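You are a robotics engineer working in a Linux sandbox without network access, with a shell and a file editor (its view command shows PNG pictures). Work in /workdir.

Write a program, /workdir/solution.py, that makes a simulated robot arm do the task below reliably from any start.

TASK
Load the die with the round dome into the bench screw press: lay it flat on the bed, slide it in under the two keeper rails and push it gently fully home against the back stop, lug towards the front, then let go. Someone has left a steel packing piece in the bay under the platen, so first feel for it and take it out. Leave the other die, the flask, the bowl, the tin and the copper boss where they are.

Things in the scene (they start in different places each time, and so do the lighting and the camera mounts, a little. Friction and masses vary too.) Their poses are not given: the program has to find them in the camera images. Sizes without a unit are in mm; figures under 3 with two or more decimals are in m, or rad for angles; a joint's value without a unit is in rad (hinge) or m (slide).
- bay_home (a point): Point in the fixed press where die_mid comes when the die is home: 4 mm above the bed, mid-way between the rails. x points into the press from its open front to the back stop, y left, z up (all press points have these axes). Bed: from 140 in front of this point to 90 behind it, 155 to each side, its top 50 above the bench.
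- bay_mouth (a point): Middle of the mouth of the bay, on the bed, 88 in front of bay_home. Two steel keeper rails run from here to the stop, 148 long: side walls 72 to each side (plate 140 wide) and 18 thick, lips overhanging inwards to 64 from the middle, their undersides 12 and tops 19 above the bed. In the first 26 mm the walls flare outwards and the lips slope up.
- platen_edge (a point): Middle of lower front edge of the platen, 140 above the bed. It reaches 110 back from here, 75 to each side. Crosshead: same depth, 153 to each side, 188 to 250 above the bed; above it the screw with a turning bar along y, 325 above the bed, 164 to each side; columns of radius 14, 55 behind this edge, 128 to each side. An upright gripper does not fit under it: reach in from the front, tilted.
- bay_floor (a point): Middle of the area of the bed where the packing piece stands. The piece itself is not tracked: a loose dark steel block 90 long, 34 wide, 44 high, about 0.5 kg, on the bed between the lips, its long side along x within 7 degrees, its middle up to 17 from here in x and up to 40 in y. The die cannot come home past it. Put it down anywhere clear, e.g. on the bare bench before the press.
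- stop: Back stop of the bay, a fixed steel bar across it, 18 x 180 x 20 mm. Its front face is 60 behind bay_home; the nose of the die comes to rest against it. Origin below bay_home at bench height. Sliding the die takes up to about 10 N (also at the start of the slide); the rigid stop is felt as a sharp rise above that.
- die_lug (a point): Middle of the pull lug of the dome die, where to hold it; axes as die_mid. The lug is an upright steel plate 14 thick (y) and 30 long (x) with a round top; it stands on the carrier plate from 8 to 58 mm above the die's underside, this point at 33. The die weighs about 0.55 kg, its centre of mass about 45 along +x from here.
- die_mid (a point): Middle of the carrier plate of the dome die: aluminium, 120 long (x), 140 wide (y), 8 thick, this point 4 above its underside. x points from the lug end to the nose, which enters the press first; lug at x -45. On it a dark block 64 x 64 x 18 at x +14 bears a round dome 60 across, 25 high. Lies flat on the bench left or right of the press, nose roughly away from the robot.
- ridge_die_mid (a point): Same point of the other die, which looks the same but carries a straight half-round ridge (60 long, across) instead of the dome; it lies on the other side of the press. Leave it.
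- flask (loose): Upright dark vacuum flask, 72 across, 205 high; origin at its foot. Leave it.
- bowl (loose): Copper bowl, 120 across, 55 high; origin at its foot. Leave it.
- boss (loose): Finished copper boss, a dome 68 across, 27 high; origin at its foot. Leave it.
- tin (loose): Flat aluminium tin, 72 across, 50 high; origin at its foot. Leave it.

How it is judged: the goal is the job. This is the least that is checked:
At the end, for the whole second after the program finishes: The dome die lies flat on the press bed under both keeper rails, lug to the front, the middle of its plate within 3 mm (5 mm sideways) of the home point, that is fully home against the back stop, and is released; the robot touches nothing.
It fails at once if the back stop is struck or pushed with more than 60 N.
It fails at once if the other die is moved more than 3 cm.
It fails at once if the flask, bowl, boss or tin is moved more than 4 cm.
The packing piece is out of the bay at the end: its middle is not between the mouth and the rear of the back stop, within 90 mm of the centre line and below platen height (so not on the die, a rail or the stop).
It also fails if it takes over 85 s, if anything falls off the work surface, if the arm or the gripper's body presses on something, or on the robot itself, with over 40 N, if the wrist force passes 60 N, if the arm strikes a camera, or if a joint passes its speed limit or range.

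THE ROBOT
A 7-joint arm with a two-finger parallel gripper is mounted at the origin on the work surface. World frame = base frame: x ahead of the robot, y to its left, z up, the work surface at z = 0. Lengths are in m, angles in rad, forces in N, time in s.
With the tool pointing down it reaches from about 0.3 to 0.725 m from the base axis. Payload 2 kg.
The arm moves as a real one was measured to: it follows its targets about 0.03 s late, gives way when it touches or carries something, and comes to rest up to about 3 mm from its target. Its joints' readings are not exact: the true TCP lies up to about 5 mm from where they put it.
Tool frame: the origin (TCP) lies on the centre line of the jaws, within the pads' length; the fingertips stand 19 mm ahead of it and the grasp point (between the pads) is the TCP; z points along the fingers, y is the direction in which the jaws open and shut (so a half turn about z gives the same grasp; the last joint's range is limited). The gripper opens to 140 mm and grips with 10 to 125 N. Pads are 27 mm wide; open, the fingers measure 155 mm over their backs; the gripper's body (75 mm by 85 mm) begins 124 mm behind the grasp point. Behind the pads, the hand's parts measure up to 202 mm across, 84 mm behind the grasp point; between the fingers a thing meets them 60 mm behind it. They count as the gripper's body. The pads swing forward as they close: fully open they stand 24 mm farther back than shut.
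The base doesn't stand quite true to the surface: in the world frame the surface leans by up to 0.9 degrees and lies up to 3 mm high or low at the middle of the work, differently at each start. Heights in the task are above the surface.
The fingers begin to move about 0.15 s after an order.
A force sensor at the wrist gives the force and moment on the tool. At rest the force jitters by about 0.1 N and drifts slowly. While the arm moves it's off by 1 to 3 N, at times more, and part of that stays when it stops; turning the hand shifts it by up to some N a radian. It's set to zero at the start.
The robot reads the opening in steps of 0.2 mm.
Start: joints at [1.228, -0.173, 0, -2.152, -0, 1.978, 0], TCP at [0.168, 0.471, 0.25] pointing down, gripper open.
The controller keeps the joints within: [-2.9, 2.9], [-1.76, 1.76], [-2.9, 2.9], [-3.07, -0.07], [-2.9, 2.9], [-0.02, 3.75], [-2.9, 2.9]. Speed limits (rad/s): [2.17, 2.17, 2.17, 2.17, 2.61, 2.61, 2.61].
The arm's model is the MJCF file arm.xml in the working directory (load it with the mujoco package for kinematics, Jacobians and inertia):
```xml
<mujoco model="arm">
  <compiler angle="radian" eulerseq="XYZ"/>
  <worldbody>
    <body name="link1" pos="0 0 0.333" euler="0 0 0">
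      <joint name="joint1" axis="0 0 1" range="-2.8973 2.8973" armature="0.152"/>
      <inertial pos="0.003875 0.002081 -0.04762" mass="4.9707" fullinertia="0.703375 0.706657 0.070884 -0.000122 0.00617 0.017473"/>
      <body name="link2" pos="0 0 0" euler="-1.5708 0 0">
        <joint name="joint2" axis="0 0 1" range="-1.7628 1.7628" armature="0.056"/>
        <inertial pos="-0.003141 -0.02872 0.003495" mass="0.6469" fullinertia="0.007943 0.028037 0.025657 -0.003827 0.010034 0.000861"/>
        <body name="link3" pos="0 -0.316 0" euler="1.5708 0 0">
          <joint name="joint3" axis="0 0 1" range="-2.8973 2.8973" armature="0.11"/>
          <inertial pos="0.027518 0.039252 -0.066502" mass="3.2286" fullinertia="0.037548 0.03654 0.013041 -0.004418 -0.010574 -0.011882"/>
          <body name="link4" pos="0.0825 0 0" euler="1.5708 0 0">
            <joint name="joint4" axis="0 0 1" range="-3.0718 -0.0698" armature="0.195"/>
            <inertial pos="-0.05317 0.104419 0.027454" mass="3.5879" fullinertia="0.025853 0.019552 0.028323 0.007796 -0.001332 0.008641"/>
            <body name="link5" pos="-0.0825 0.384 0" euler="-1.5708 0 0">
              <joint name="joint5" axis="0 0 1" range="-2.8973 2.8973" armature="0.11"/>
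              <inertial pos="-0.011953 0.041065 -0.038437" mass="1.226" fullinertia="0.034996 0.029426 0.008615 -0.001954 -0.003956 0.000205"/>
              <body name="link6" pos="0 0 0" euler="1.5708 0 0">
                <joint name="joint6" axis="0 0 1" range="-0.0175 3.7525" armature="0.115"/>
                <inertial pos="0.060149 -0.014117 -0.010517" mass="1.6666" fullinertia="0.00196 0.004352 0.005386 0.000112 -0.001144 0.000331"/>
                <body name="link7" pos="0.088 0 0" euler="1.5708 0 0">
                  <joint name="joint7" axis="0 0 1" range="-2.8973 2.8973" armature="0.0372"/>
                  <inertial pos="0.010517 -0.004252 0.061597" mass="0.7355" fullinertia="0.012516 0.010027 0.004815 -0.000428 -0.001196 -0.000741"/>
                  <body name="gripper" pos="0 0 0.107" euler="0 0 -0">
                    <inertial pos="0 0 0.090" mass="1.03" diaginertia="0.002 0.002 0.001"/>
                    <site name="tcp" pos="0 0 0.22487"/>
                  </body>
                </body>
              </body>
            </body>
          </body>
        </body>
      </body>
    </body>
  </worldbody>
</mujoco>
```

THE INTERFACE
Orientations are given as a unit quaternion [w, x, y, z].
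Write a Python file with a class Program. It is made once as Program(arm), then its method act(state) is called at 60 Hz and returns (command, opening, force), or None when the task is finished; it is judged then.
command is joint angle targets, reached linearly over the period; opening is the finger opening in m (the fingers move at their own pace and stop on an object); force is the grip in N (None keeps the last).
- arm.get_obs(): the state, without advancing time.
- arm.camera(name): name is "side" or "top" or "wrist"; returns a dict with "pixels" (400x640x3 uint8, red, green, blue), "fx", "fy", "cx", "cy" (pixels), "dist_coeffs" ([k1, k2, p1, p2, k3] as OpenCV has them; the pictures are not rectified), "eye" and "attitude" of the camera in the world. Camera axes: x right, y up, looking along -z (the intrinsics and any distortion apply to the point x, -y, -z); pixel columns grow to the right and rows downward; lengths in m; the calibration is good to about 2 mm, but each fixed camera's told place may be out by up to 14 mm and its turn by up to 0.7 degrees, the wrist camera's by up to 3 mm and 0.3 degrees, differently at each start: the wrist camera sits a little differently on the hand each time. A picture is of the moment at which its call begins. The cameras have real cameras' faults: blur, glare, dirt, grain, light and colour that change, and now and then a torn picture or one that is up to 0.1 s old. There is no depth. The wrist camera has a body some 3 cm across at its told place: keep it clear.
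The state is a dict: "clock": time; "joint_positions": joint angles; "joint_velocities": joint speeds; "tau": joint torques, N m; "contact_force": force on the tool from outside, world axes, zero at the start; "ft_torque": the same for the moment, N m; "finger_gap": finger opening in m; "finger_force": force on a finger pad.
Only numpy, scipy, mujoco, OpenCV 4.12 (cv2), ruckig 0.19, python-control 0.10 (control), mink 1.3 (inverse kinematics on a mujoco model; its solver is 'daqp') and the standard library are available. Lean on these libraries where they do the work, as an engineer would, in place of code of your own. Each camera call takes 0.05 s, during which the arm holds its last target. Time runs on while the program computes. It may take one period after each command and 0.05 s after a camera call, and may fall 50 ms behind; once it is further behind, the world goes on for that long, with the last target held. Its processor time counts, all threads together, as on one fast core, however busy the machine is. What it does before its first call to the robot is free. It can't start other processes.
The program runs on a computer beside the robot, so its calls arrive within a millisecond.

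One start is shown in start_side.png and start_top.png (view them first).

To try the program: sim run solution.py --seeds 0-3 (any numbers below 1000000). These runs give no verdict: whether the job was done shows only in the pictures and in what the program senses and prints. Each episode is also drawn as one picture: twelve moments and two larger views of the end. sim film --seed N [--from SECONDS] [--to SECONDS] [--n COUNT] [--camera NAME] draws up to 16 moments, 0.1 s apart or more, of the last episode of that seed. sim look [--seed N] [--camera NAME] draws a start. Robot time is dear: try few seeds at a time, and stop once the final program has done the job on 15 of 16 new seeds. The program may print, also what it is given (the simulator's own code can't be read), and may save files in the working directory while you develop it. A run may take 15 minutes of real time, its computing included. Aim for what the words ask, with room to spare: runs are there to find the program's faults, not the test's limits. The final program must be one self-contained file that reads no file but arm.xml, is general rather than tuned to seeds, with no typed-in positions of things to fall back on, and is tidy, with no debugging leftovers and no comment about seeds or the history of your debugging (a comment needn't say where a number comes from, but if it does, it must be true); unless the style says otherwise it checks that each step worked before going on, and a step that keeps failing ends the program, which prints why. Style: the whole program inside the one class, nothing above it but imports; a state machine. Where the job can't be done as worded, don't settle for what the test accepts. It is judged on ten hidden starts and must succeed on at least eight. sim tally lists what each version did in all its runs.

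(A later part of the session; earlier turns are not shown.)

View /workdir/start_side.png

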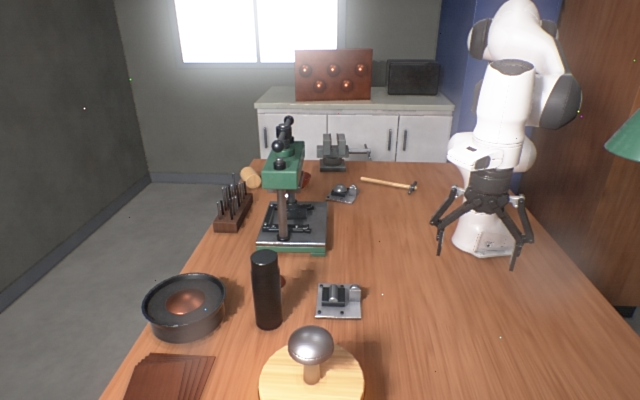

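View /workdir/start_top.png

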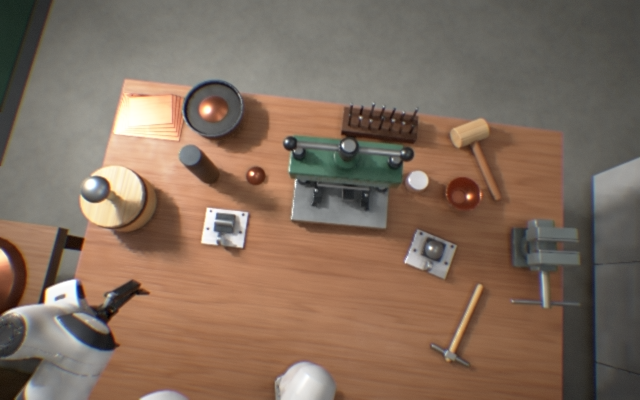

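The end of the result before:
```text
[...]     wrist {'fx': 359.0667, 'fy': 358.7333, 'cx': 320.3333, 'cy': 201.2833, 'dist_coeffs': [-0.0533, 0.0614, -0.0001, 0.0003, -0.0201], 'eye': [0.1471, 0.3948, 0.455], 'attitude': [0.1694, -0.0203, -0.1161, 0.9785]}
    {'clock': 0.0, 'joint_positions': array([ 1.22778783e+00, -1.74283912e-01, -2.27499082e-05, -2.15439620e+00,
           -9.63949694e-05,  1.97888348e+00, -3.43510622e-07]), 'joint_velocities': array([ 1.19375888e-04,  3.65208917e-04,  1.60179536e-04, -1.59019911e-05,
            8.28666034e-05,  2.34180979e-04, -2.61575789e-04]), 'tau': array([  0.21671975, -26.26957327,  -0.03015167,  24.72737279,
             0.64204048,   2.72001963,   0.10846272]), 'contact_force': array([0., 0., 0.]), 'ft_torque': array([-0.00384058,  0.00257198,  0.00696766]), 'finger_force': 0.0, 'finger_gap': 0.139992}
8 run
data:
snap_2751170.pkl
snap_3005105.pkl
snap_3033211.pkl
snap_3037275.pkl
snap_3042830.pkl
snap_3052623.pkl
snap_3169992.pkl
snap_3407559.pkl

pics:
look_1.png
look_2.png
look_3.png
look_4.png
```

```bash
cd /workdir; cat > dev/common.py <<'E'
import numpy as np, cv2, pickle, glob
from scipy.spatial.transform import Rotation as Rot
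def camR(c):
    w,x,y,z=c['attitude']; return Rot.from_quat([x,y,z,w]).as_matrix()@np.diag([1,-1,-1])
def proj(c,P):
    p=(np.asarray(P,float).reshape(-1,3)-c['eye'])@camR(c)
    x,y=p[:,0]/p[:,2],p[:,1]/p[:,2]; k1,k2,p1,p2,k3=c['dist_coeffs']; r=x*x+y*y
    f=1+r*(k1+r*(k2+r*k3))
    return np.c_[c['fx']*(x*f+2*p1*x*y+p2*(r+2*x*x))+c['cx'],c['fy']*(y*f+p1*(r+2*y*y)+2*p2*x*y)+c['cy']]
def ortho(c,z,x0,x1,y0,y1,res):
    X,Y=np.meshgrid(np.arange(x1,x0,-res),np.arange(y1,y0,-res),indexing='ij')
    uv=proj(c,np.c_[X.ravel(),Y.ravel(),np.full(X.size,z)]).astype('f4').reshape(*X.shape,2)
    return cv2.remap(c['pixels'],uv[...,0],uv[...,1],cv2.INTER_CUBIC)
def save(n,im): cv2.imwrite(n,im[...,::-1] if im.ndim==3 else im)
E
cat > dev/v1.py <<'E'
from common import *
ims=[ortho(pickle.load(open(f,'rb'))['top'],0.03,0.3,0.85,-0.5,0.5,0.00125) for f in sorted(glob.glob('data/snap*'))]
save('pics/a.png',np.vstack([np.hstack(ims[i:i+2]) for i in range(0,8,2)]))
import mujoco
m=mujoco.MjModel.from_xml_path('arm.xml');d=mujoco.MjData(m)
s=pickle.load(open(sorted(glob.glob('data/snap*'))[0],'rb'))
d.qpos[:]=s['state']['joint_positions'];mujoco.mj_forward(m,d)
R=d.site_xmat[0].reshape(3,3);p=d.site_xpos[0]
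print(R,p,R.T@(s['wrist']['eye']-p),R.T@camR(s['wrist']))
E
python dev/v1.py
```

View /workdir/pics/a.png

```text
[[ 3.36305145e-01  9.41753011e-01 -3.40503543e-04]
 [ 9.41752271e-01 -3.36305308e-01 -1.18321604e-03]
 [-1.22881042e-03  7.72516567e-05 -9.99999242e-01]] [0.16790875 0.47007115 0.24940066] [-0.07808383  0.00574112 -0.20550996] [[-6.52460963e-06  9.71917145e-01  2.35323316e-01]
 [-9.99999961e-01 -7.20429454e-05  2.69820966e-04]
 [ 2.79197008e-04 -2.35323305e-01  9.71917108e-01]]
```

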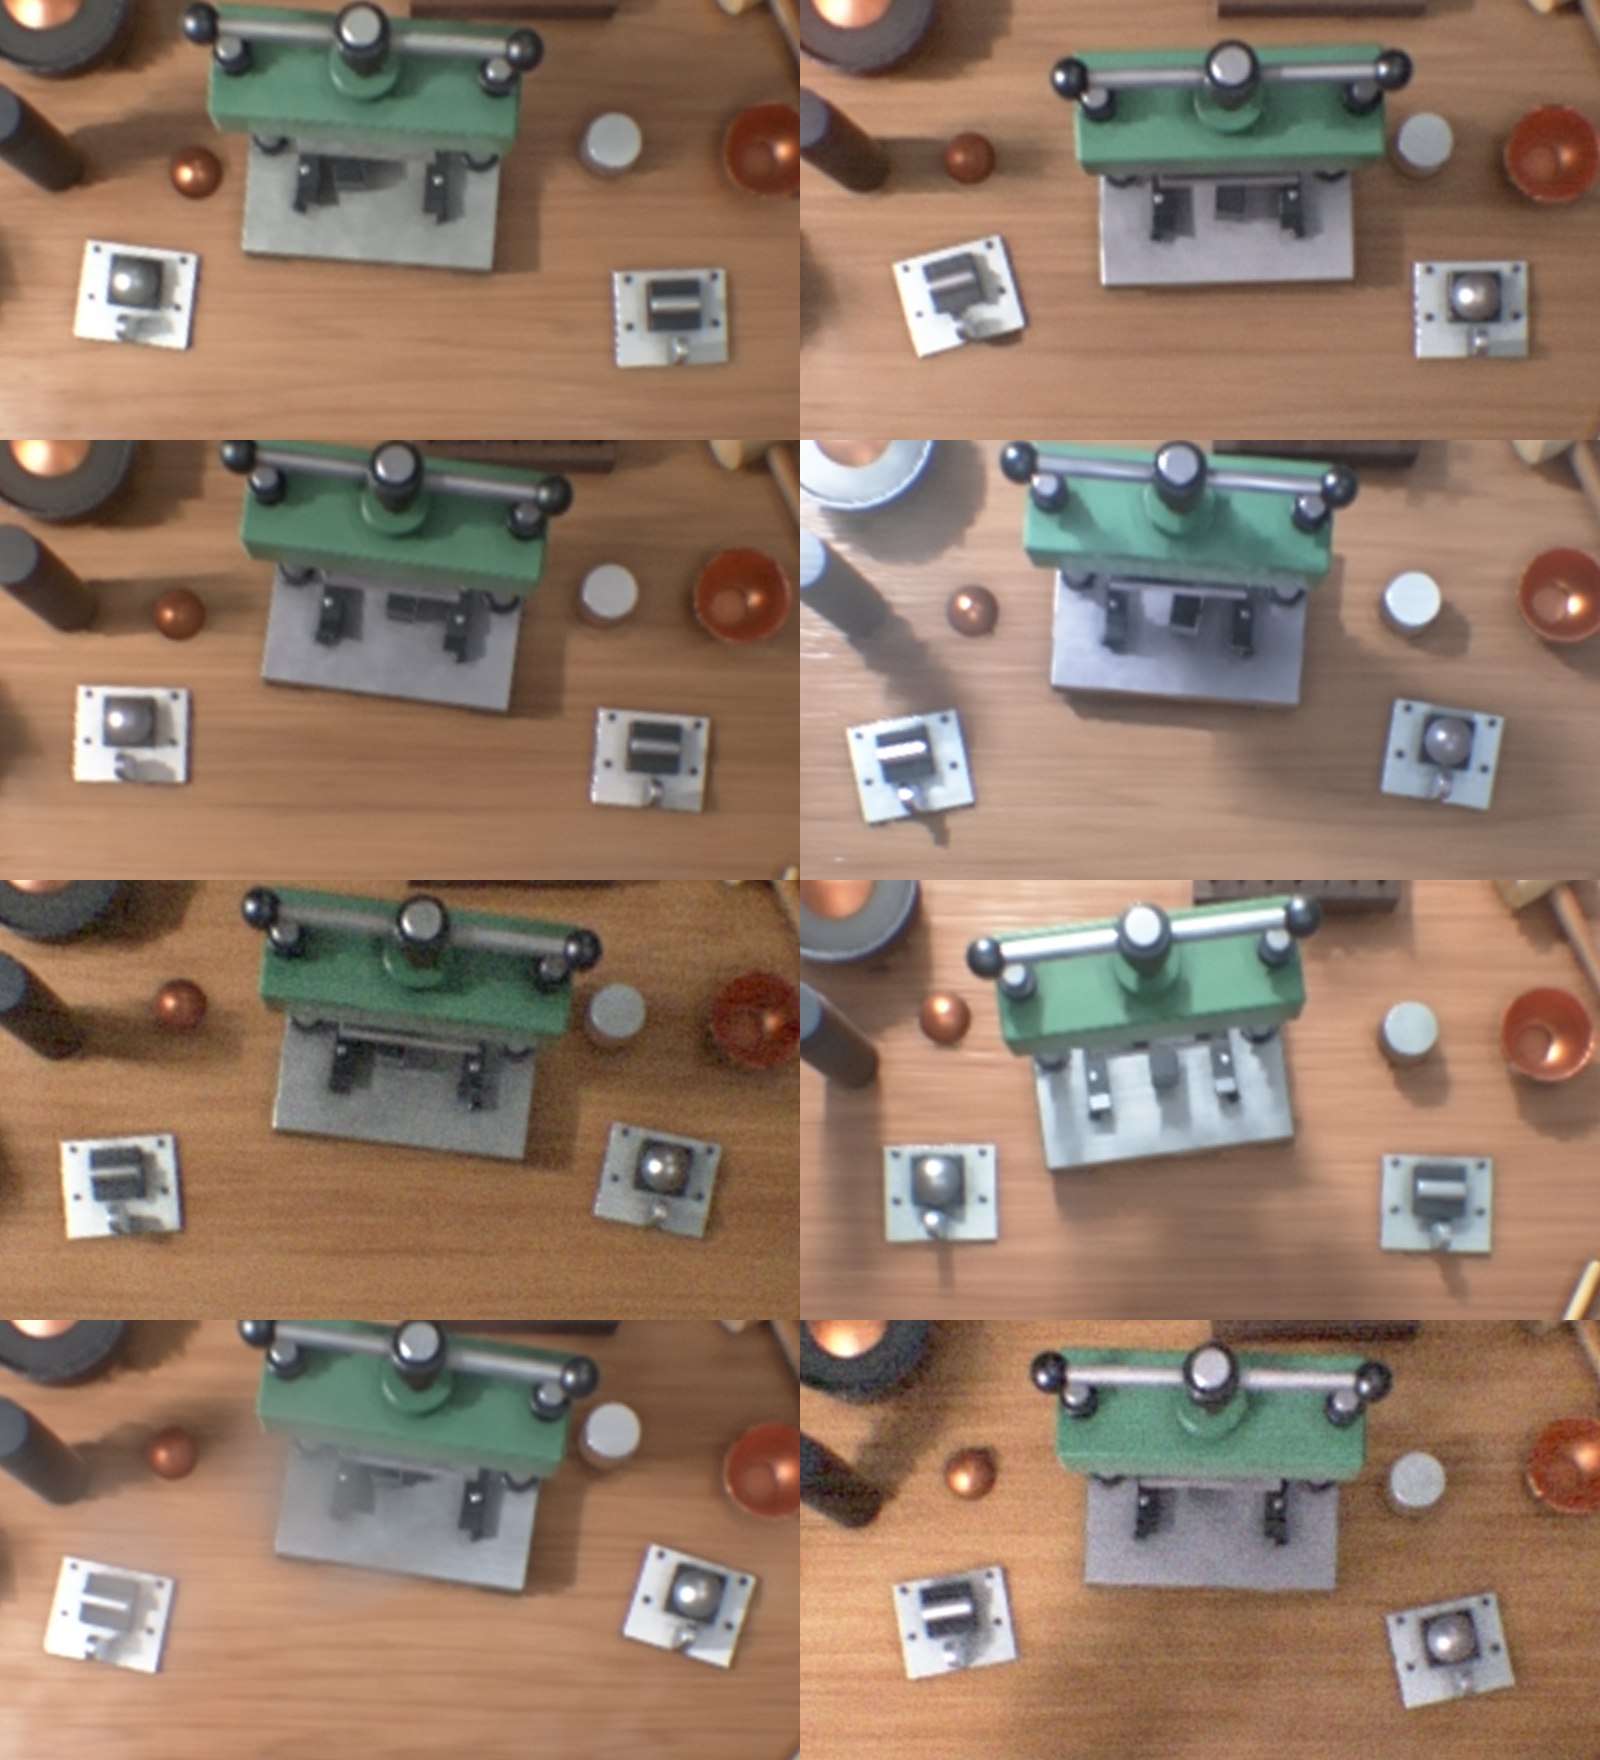

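```bash
cd /workdir; cat > dev/ik.py <<'E'
import numpy as np, mujoco, mink, time
from scipy.spatial.transform import Rotation as Rot
m=mujoco.MjModel.from_xml_path('arm.xml');c=mink.Configuration(m)
def ori(yaw,t): return Rot.from_euler('ZY',[yaw,-t]).as_matrix()@np.diag([1,-1,-1])
ft=mink.FrameTask('tcp','site',1,0.3,lm_damping=1e-3); pt=mink.PostureTask(m,[0,0,.003,0,0,0,0])
lim=[mink.ConfigurationLimit(m,min_distance_from_limits=.02)]
def ik(p,R,q,ref):
    c.update(q); pt.set_target(ref); ft.set_target(mink.SE3.from_rotation_and_translation(mink.SO3.from_matrix(R),np.array(p,float)))
    for i in range(300): c.integrate_inplace(mink.solve_ik(c,[ft,pt],1,'daqp',damping=1e-5,limits=lim),.3)
    return c.q.copy(),np.linalg.norm(ft.compute_error(c))
np.set_printoptions(precision=2,suppress=True)
for t in (15,25,35,45):
  for j3 in (0,0.6,1.0):
    for p in ([.435,0,.083],[.52,0,.083],[.62,0,.083],[.40,.35,.033],[.40,-.35,.033]):
        q0=np.array([-j3,-.2,j3,-2.6,0,2.8,0]);t0=time.time()
        q,e=ik(p,ori(0,np.radians(t)),q0,q0);print(t,j3,p,q,round(e,4))
print((time.time()-t0)/300)
E
python dev/ik.py
```

```text
15 0 [0.435, 0, 0.083] [-0.   -0.29 -0.   -2.87 -0.    2.83  0.  ] 0.0
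15 0 [0.52, 0, 0.083] [-0.   -0.05  0.   -2.6  -0.    2.81  0.  ] 0.0
15 0 [0.62, 0, 0.083] [-0.    0.2   0.   -2.26 -0.    2.72  0.  ] 0.0
15 0 [0.4, 0.35, 0.033] [ 0.76  0.14  0.   -2.47 -0.5   2.76  1.21] 0.0
15 0 [0.4, -0.35, 0.033] [-0.76  0.14 -0.   -2.47  0.5   2.76 -1.21] 0.0
15 0.6 [0.435, 0, 0.083] [-0.5  -0.34  0.6  -2.84  0.49  2.79 -0.34] 0.0
15 0.6 [0.52, 0, 0.083] [-0.59 -0.06  0.6  -2.6   0.09  2.81 -0.07] 0.0
15 0.6 [0.62, 0, 0.083] [-0.61  0.24  0.6  -2.25 -0.3   2.7   0.21] 0.0
15 0.6 [0.4, 0.35, 0.033] [ 0.14  0.17  0.6  -2.46 -0.69  2.71  1.34] 0.0
15 0.6 [0.4, -0.35, 0.033] [-1.38  0.16  0.6  -2.49  0.28  2.8  -1.05] 0.0
15 1.0 [0.435, 0, 0.083] [-0.85 -0.46  1.   -2.81  0.85  2.68 -0.59] 0.0
15 1.0 [0.52, 0, 0.083] [-0.97 -0.09  1.   -2.6   0.21  2.8  -0.15] 0.0
15 1.0 [0.62, 0, 0.083] [-1.01  0.38  1.   -2.23 -0.62  2.63  0.43] 0.0
15 1.0 [0.4, 0.35, 0.033] [-0.81 -1.74  1.53 -2.37  1.67  1.68 -0.03] 0.0
15 1.0 [0.4, -0.35, 0.033] [-1.82  0.26  1.   -2.5  -0.05  2.81 -0.81] 0.0
25 0 [0.435, 0, 0.083] [-0.   -0.33 -0.   -3.03 -0.    3.14  0.  ] 0.0
25 0 [0.52, 0, 0.083] [-0.   -0.08  0.   -2.77 -0.    3.12  0.  ] 0.0
25 0 [0.62, 0, 0.083] [-0.    0.16 -0.   -2.44 -0.    3.03  0.  ] 0.0
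25 0 [0.4, 0.35, 0.033] [ 0.77  0.13  0.   -2.51 -1.04  2.79  1.73] 0.0
25 0 [0.4, -0.35, 0.033] [-0.77  0.13 -0.   -2.51  1.04  2.79 -1.73] 0.0
25 0.6 [0.435, 0, 0.083] [-0.35 -0.34  0.6  -2.95  0.99  3.05 -0.71] 0.0
25 0.6 [0.52, 0, 0.083] [-0.52 -0.09  0.6  -2.75  0.39  3.11 -0.29] 0.0
25 0.6 [0.62, 0, 0.083] [-0.67  0.2   0.6  -2.42 -0.51  3.    0.39] 0.0
25 0.6 [0.4, 0.35, 0.033] [-0.99 -0.42  1.93 -2.6   0.16  3.    0.86] 0.0001
25 0.6 [0.4, -0.35, 0.033] [-1.37  0.15  0.6  -2.53  0.91  2.86 -1.65] 0.0
25 1.0 [0.435, 0, 0.083] [-0.72 -0.46  1.   -2.9   1.31  2.88 -0.93] 0.0
25 1.0 [0.52, 0, 0.083] [-0.87 -0.12  1.   -2.73  0.66  3.08 -0.5 ] 0.0
25 1.0 [0.62, 0, 0.083] [-1.09  0.33  1.   -2.36 -0.94  2.89  0.7 ] 0.0
25 1.0 [0.4, 0.35, 0.033] [-0.99 -0.42  1.93 -2.6   0.16  3.    0.86] 0.0001
25 1.0 [0.4, -0.35, 0.033] [-1.79  0.21  1.   -2.56  0.7   2.93 -1.5 ] 0.0
35 0 [0.435, 0, 0.083] [-1.24 -0.39  0.97 -3.05 -0.97  3.68  0.84] 0.001
35 0 [0.52, 0, 0.083] [-0.   -0.03  0.   -2.89  0.    3.48 -0.  ] 0.0
35 0 [0.62, 0, 0.083] [ 0.    0.18 -0.   -2.58  0.    3.37 -0.  ] 0.0
35 0 [0.4, 0.35, 0.033] [-0.94 -0.51  1.81 -2.63 -0.69  3.12  1.69] 0.0002
35 0 [0.4, -0.35, 0.033] [ 0.94 -0.51 -1.81 -2.63  0.69  3.12 -1.69] 0.0002
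35 0.6 [0.435, 0, 0.083] [-0.38 -0.25  0.6  -2.76  2.51  3.14 -2.26] 0.0
35 0.6 [0.52, 0, 0.083] [-0.62 -0.03  0.6  -2.89 -0.09  3.48  0.08] 0.0
35 0.6 [0.62, 0, 0.083] [-0.78  0.27  0.6  -2.32 -1.75  3.13  1.5 ] 0.0
35 0.6 [0.4, 0.35, 0.033] [-0.94 -0.51  1.81 -2.63 -0.69  3.12  1.69] 0.0001
35 0.6 [0.4, -0.35, 0.033] [-1.43  0.16  0.6  -2.53  1.41  2.78 -2.18] 0.0
35 1.0 [0.435, 0, 0.083] [-0.68 -0.4   1.   -2.85  2.16  3.01 -1.74] 0.0
35 1.0 [0.52, 0, 0.083] [-1.05 -0.05  1.   -2.89 -0.21  3.48  0.18] 0.0
35 1.0 [0.62, 0, 0.083] [-1.16  0.38  1.   -2.35 -1.75  2.98  1.41] 0.0
35 1.0 [0.4, 0.35, 0.033] [-0.94 -0.51  1.82 -2.63 -0.69  3.12  1.69] 0.0001
35 1.0 [0.4, -0.35, 0.033] [-1.83  0.23  1.   -2.54  1.33  2.87 -2.14] 0.0
45 0 [0.435, 0, 0.083] [-1.27 -0.4   1.03 -3.05 -0.86  3.73  0.77] 0.1195
45 0 [0.52, 0, 0.083] [ 0.    0.05 -0.   -2.95 -0.    3.73  0.  ] 0.0493
45 0 [0.62, 0, 0.083] [-0.    0.27  0.   -2.66  0.    3.72 -0.  ] 0.0
45 0 [0.4, 0.35, 0.033] [-0.81 -0.79  1.75 -2.61 -1.07  3.21  2.25] 0.0002
45 0 [0.4, -0.35, 0.033] [ 0.81 -0.79 -1.75 -2.61  1.07  3.21 -2.25] 0.0002
45 0.6 [0.435, 0, 0.083] [-0.5  -0.36  0.66 -2.89  2.88  2.9  -2.64] 0.0001
45 0.6 [0.52, 0, 0.083] [-0.37  0.05  0.38 -2.95  0.03  3.73 -0.03] 0.0493
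45 0.6 [0.62, 0, 0.083] [-0.41  0.3   0.46 -2.66  0.22  3.73 -0.25] 0.0006
45 0.6 [0.4, 0.35, 0.033] [-0.81 -0.79  1.75 -2.61 -1.07  3.21  2.25] 0.0001
45 0.6 [0.4, -0.35, 0.033] [ 0.81 -0.79 -1.75 -2.61  1.07  3.21 -2.25] 0.0003
45 1.0 [0.435, 0, 0.083] [-0.72 -0.47  1.   -2.92  2.7   2.84 -2.29] 0.0
45 1.0 [0.52, 0, 0.083] [-0.56  0.05  0.57 -2.95  0.04  3.73 -0.05] 0.0493
45 1.0 [0.62, 0, 0.083] [-2.6  -0.32  2.53 -2.65 -0.3   3.73  0.34] 0.0042
45 1.0 [0.4, 0.35, 0.033] [-0.81 -0.79  1.75 -2.61 -1.07  3.21  2.25] 0.0001
45 1.0 [0.4, -0.35, 0.033] [ 0.81 -0.79 -1.75 -2.61  1.07  3.21 -2.25] 0.0003
0.00014602899551391602
```

```bash
cd /workdir; cat > dev/views.py <<'E'
import numpy as np, pickle, mujoco, mink
from scipy.spatial.transform import Rotation as Rot
def ori(yaw,t): return Rot.from_euler('ZY',[yaw,-np.radians(t)]).as_matrix()@np.diag([1,-1,-1])
class Program:
    def __init__(s, arm):
        s.arm=arm
        m=mujoco.MjModel.from_xml_path('arm.xml');c=mink.Configuration(m)
        ft=mink.FrameTask('tcp','site',1,0.3,lm_damping=1e-3); pt=mink.PostureTask(m,[0,0,.003,0,0,0,0])
        s.qs=[]
        for p,R in (([.49,.35,.16],ori(0,-8)),([.46,0,.22],ori(0,10)),([.51,0,.15],ori(0,25)),([.49,-.35,.16],ori(0,-8))):
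            q=np.array([np.arctan2(p[1],p[0]),-.2,0,-2.4,0,2.3,0]);c.update(q); pt.set_target(q); ft.set_target(mink.SE3.from_rotation_and_translation(mink.SO3.from_matrix(R),np.array(p,float)))
            for i in range(200): c.integrate_inplace(mink.solve_ik(c,[ft,pt],1,'daqp',damping=1e-5),.3)
            s.qs.append(c.q.copy())
        s.qs.insert(3,s.qs[1])
        s.g=None
    def run(s):
        d={n:s.arm.camera(n) for n in ('top','side')}
        q=s.st['joint_positions'].copy()
        for k,g in enumerate(s.qs):
            n=int(60*max(1.0,1.6*abs(g-q).max()))
            for i in range(n):
                u=(i+1)/n; yield q+(g-q)*(10*u**3-15*u**4+6*u**5)
            q=g
            if k==3: continue
            for i in range(20): yield q
            d['w%d'%k]=s.arm.camera('wrist'); d['w%db'%k]=s.arm.camera('wrist'); d['s%d'%k]=s.st
            print(k,np.round(s.st['joint_positions']-q,4),s.st['contact_force'].round(2),s.st['ft_torque'].round(3))
        pickle.dump(d,open('data/view_%d.pkl'%(abs(d['top']['eye'][0])*1e7),'wb'))
    def act(s, st):
        s.st=st
        if s.g is None: s.g=s.run()
        q=next(s.g,None)
        return None if q is None else (q,.14,40)
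E
sim run dev/views.py --seeds 0-5
cat > dev/v2.py <<'E'
from common import *
D=[pickle.load(open(f,'rb')) for f in sorted(glob.glob('data/view*'))]
for n,ks in (('a',('w1','w2')),('b',('w0','w4'))):
    ims=[d[k]['pixels'] for k in ks for d in D]
    save('pics/%s.png'%n,np.vstack([np.hstack(ims[i:i+3]) for i in range(0,12,3)]))
E
python dev/v2.py
```

View /workdir/pics/a.png

View /workdir/pics/b.png

```text
seed 0: ran (8.62 s)
  peaks (forces smoothed over 0.04 s; joint_speed as a share of its limit): {'wrist_N': 4.79, 'joint_speed': 0.57}
  printed:
    0 [-0.002   0.0007  0.0003 -0.0011  0.0009  0.0028  0.0012] [ 6.49 -6.98 -1.19] [-0.246 -0.473 -0.045]
    1 [ 0.0007 -0.002  -0.0011 -0.0034  0.0007  0.0005 -0.0008] [ 6.51 -6.66  1.21] [-0.171  0.215 -0.107]
    2 [ 0.0007  0.0003 -0.0011 -0.0019  0.0007  0.002  -0.0008] [ 6.05 -6.41  3.33] [-0.133  0.748 -0.16 ]
    4 [ 0.      0.0017 -0.0002 -0.0005  0.0014  0.0042  0.0002] [ 6.02 -6.42 -1.2 ] [-0.197 -0.433 -0.045]
seed 1: ran (8.62 s)
  peaks (forces smoothed over 0.04 s; joint_speed as a share of its limit): {'wrist_N': 4.79, 'joint_speed': 0.57}
  printed:
    0 [-0.002   0.0008  0.0003 -0.0011  0.0009  0.0028  0.0013] [-5.16 -0.48  0.36] [-0.021 -0.226 -0.017]
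    1 [ 0.0007 -0.002  -0.0012 -0.0033  0.0007  0.0005 -0.0008] [-6.8  -0.   -0.59] [ 0.036  0.47  -0.027]
    2 [ 0.0007  0.0003 -0.0011 -0.0019  0.0007  0.002  -0.0008] [-7.65 -0.04 -1.66] [ 0.047  0.983 -0.039]
    4 [ 0.      0.0017 -0.0002 -0.0005  0.0014  0.0042  0.0002] [-5.48 -0.01  0.35] [ 0.028 -0.182 -0.032]
seed 2: ran (8.62 s)
  peaks (forces smoothed over 0.04 s; joint_speed as a share of its limit): {'wrist_N': 4.79, 'joint_speed': 0.57}
  printed:
    0 [-0.002   0.0008  0.0004 -0.0011  0.0009  0.0028  0.0012] [-1.48 -1.55 -0.03] [-0.007 -0.275 -0.018]
    1 [ 0.0007 -0.002  -0.0011 -0.0033  0.0007  0.0006 -0.0008] [-2.   -1.16 -0.01] [ 0.048  0.432 -0.022]
    2 [ 0.0007  0.0003 -0.0011 -0.0019  0.0007  0.002  -0.0008] [-2.11 -1.16  0.02] [ 0.034  0.959 -0.017]
    4 [-0.      0.0017 -0.0002 -0.0005  0.0014  0.0042  0.0002] [-1.95 -1.08  0.08] [ 0.04  -0.23  -0.039]
seed 3: ran (8.62 s)
  peaks (forces smoothed over 0.04 s; joint_speed as a share of its limit): {'wrist_N': 4.79, 'joint_speed': 0.57}
  printed:
    0 [-0.002   0.0007  0.0004 -0.0011  0.0009  0.0028  0.0012] [ 0.76 -2.34 -0.29] [-0.038 -0.264 -0.007]
    1 [ 0.0007 -0.0021 -0.0011 -0.0033  0.0006  0.0005 -0.0008] [ 0.47 -1.88  0.07] [ 0.014  0.44  -0.015]
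    2 [ 0.0007  0.0002 -0.0011 -0.0019  0.0007  0.002  -0.0008] [-0.07 -1.86  0.57] [ 0.021  0.977 -0.026]
    4 [-0.      0.0017 -0.0001 -0.0005  0.0014  0.0042  0.0002] [ 0.24 -2.1  -0.63] [ 0.008 -0.213 -0.01 ]
seed 4: ran (8.62 s)
  peaks (forces smoothed over 0.04 s; joint_speed as a share of its limit): {'wrist_N': 4.79, 'joint_speed': 0.57}
  printed:
    0 [-0.002   0.0008  0.0004 -0.0011  0.0009  0.0028  0.0013] [1.15 4.15 0.47] [ 0.117 -0.267 -0.052]
    1 [ 0.0007 -0.0021 -0.0011 -0.0033  0.0007  0.0005 -0.0008] [-0.16  4.8  -0.52] [ 0.186  0.445 -0.025]
    2 [ 0.0007  0.0003 -0.0011 -0.0019  0.0007  0.002  -0.0008] [-0.4   4.5  -1.42] [0.188 0.992 0.019]
    4 [ 0.      0.0017 -0.0002 -0.0005  0.0014  0.0042  0.0002] [0.54 4.43 0.34] [ 0.157 -0.228 -0.054]
seed 5: ran (8.62 s)
  peaks (forces smoothed over 0.04 s; joint_speed as a share of its limit): {'wrist_N': 4.79, 'joint_speed': 0.57}
  printed:
    0 [-0.002   0.0008  0.0003 -0.0011  0.0009  0.0028  0.0013] [ 4.73 -1.73 -0.58] [-0.1   -0.531 -0.103]
    1 [ 0.0007 -0.002  -0.0011 -0.0033  0.0007  0.0005 -0.0008] [ 2.33 -1.13  0.31] [-0.031  0.292 -0.058]
    2 [ 0.0007  0.0003 -0.0011 -0.002   0.0007  0.002  -0.0008] [ 0.6  -1.22  0.52] [-0.032  0.944 -0.01 ]
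    4 [-0.      0.0017 -0.0002 -0.0005  0.0014  0.0042  0.0002] [ 4.27 -1.29 -0.68] [-0.046 -0.482 -0.111]
seed 0 drawn, picture: /workdir/pics/film_14_0.png
seed 1 drawn, picture: /workdir/pics/film_14_1.png
seed 2 drawn, picture: /workdir/pics/film_14_2.png
seed 3 drawn, picture: /workdir/pics/film_14_3.png
seed 4 drawn, picture: /workdir/pics/film_14_4.png
seed 5 drawn, picture: /workdir/pics/film_14_5.png
6 run
```

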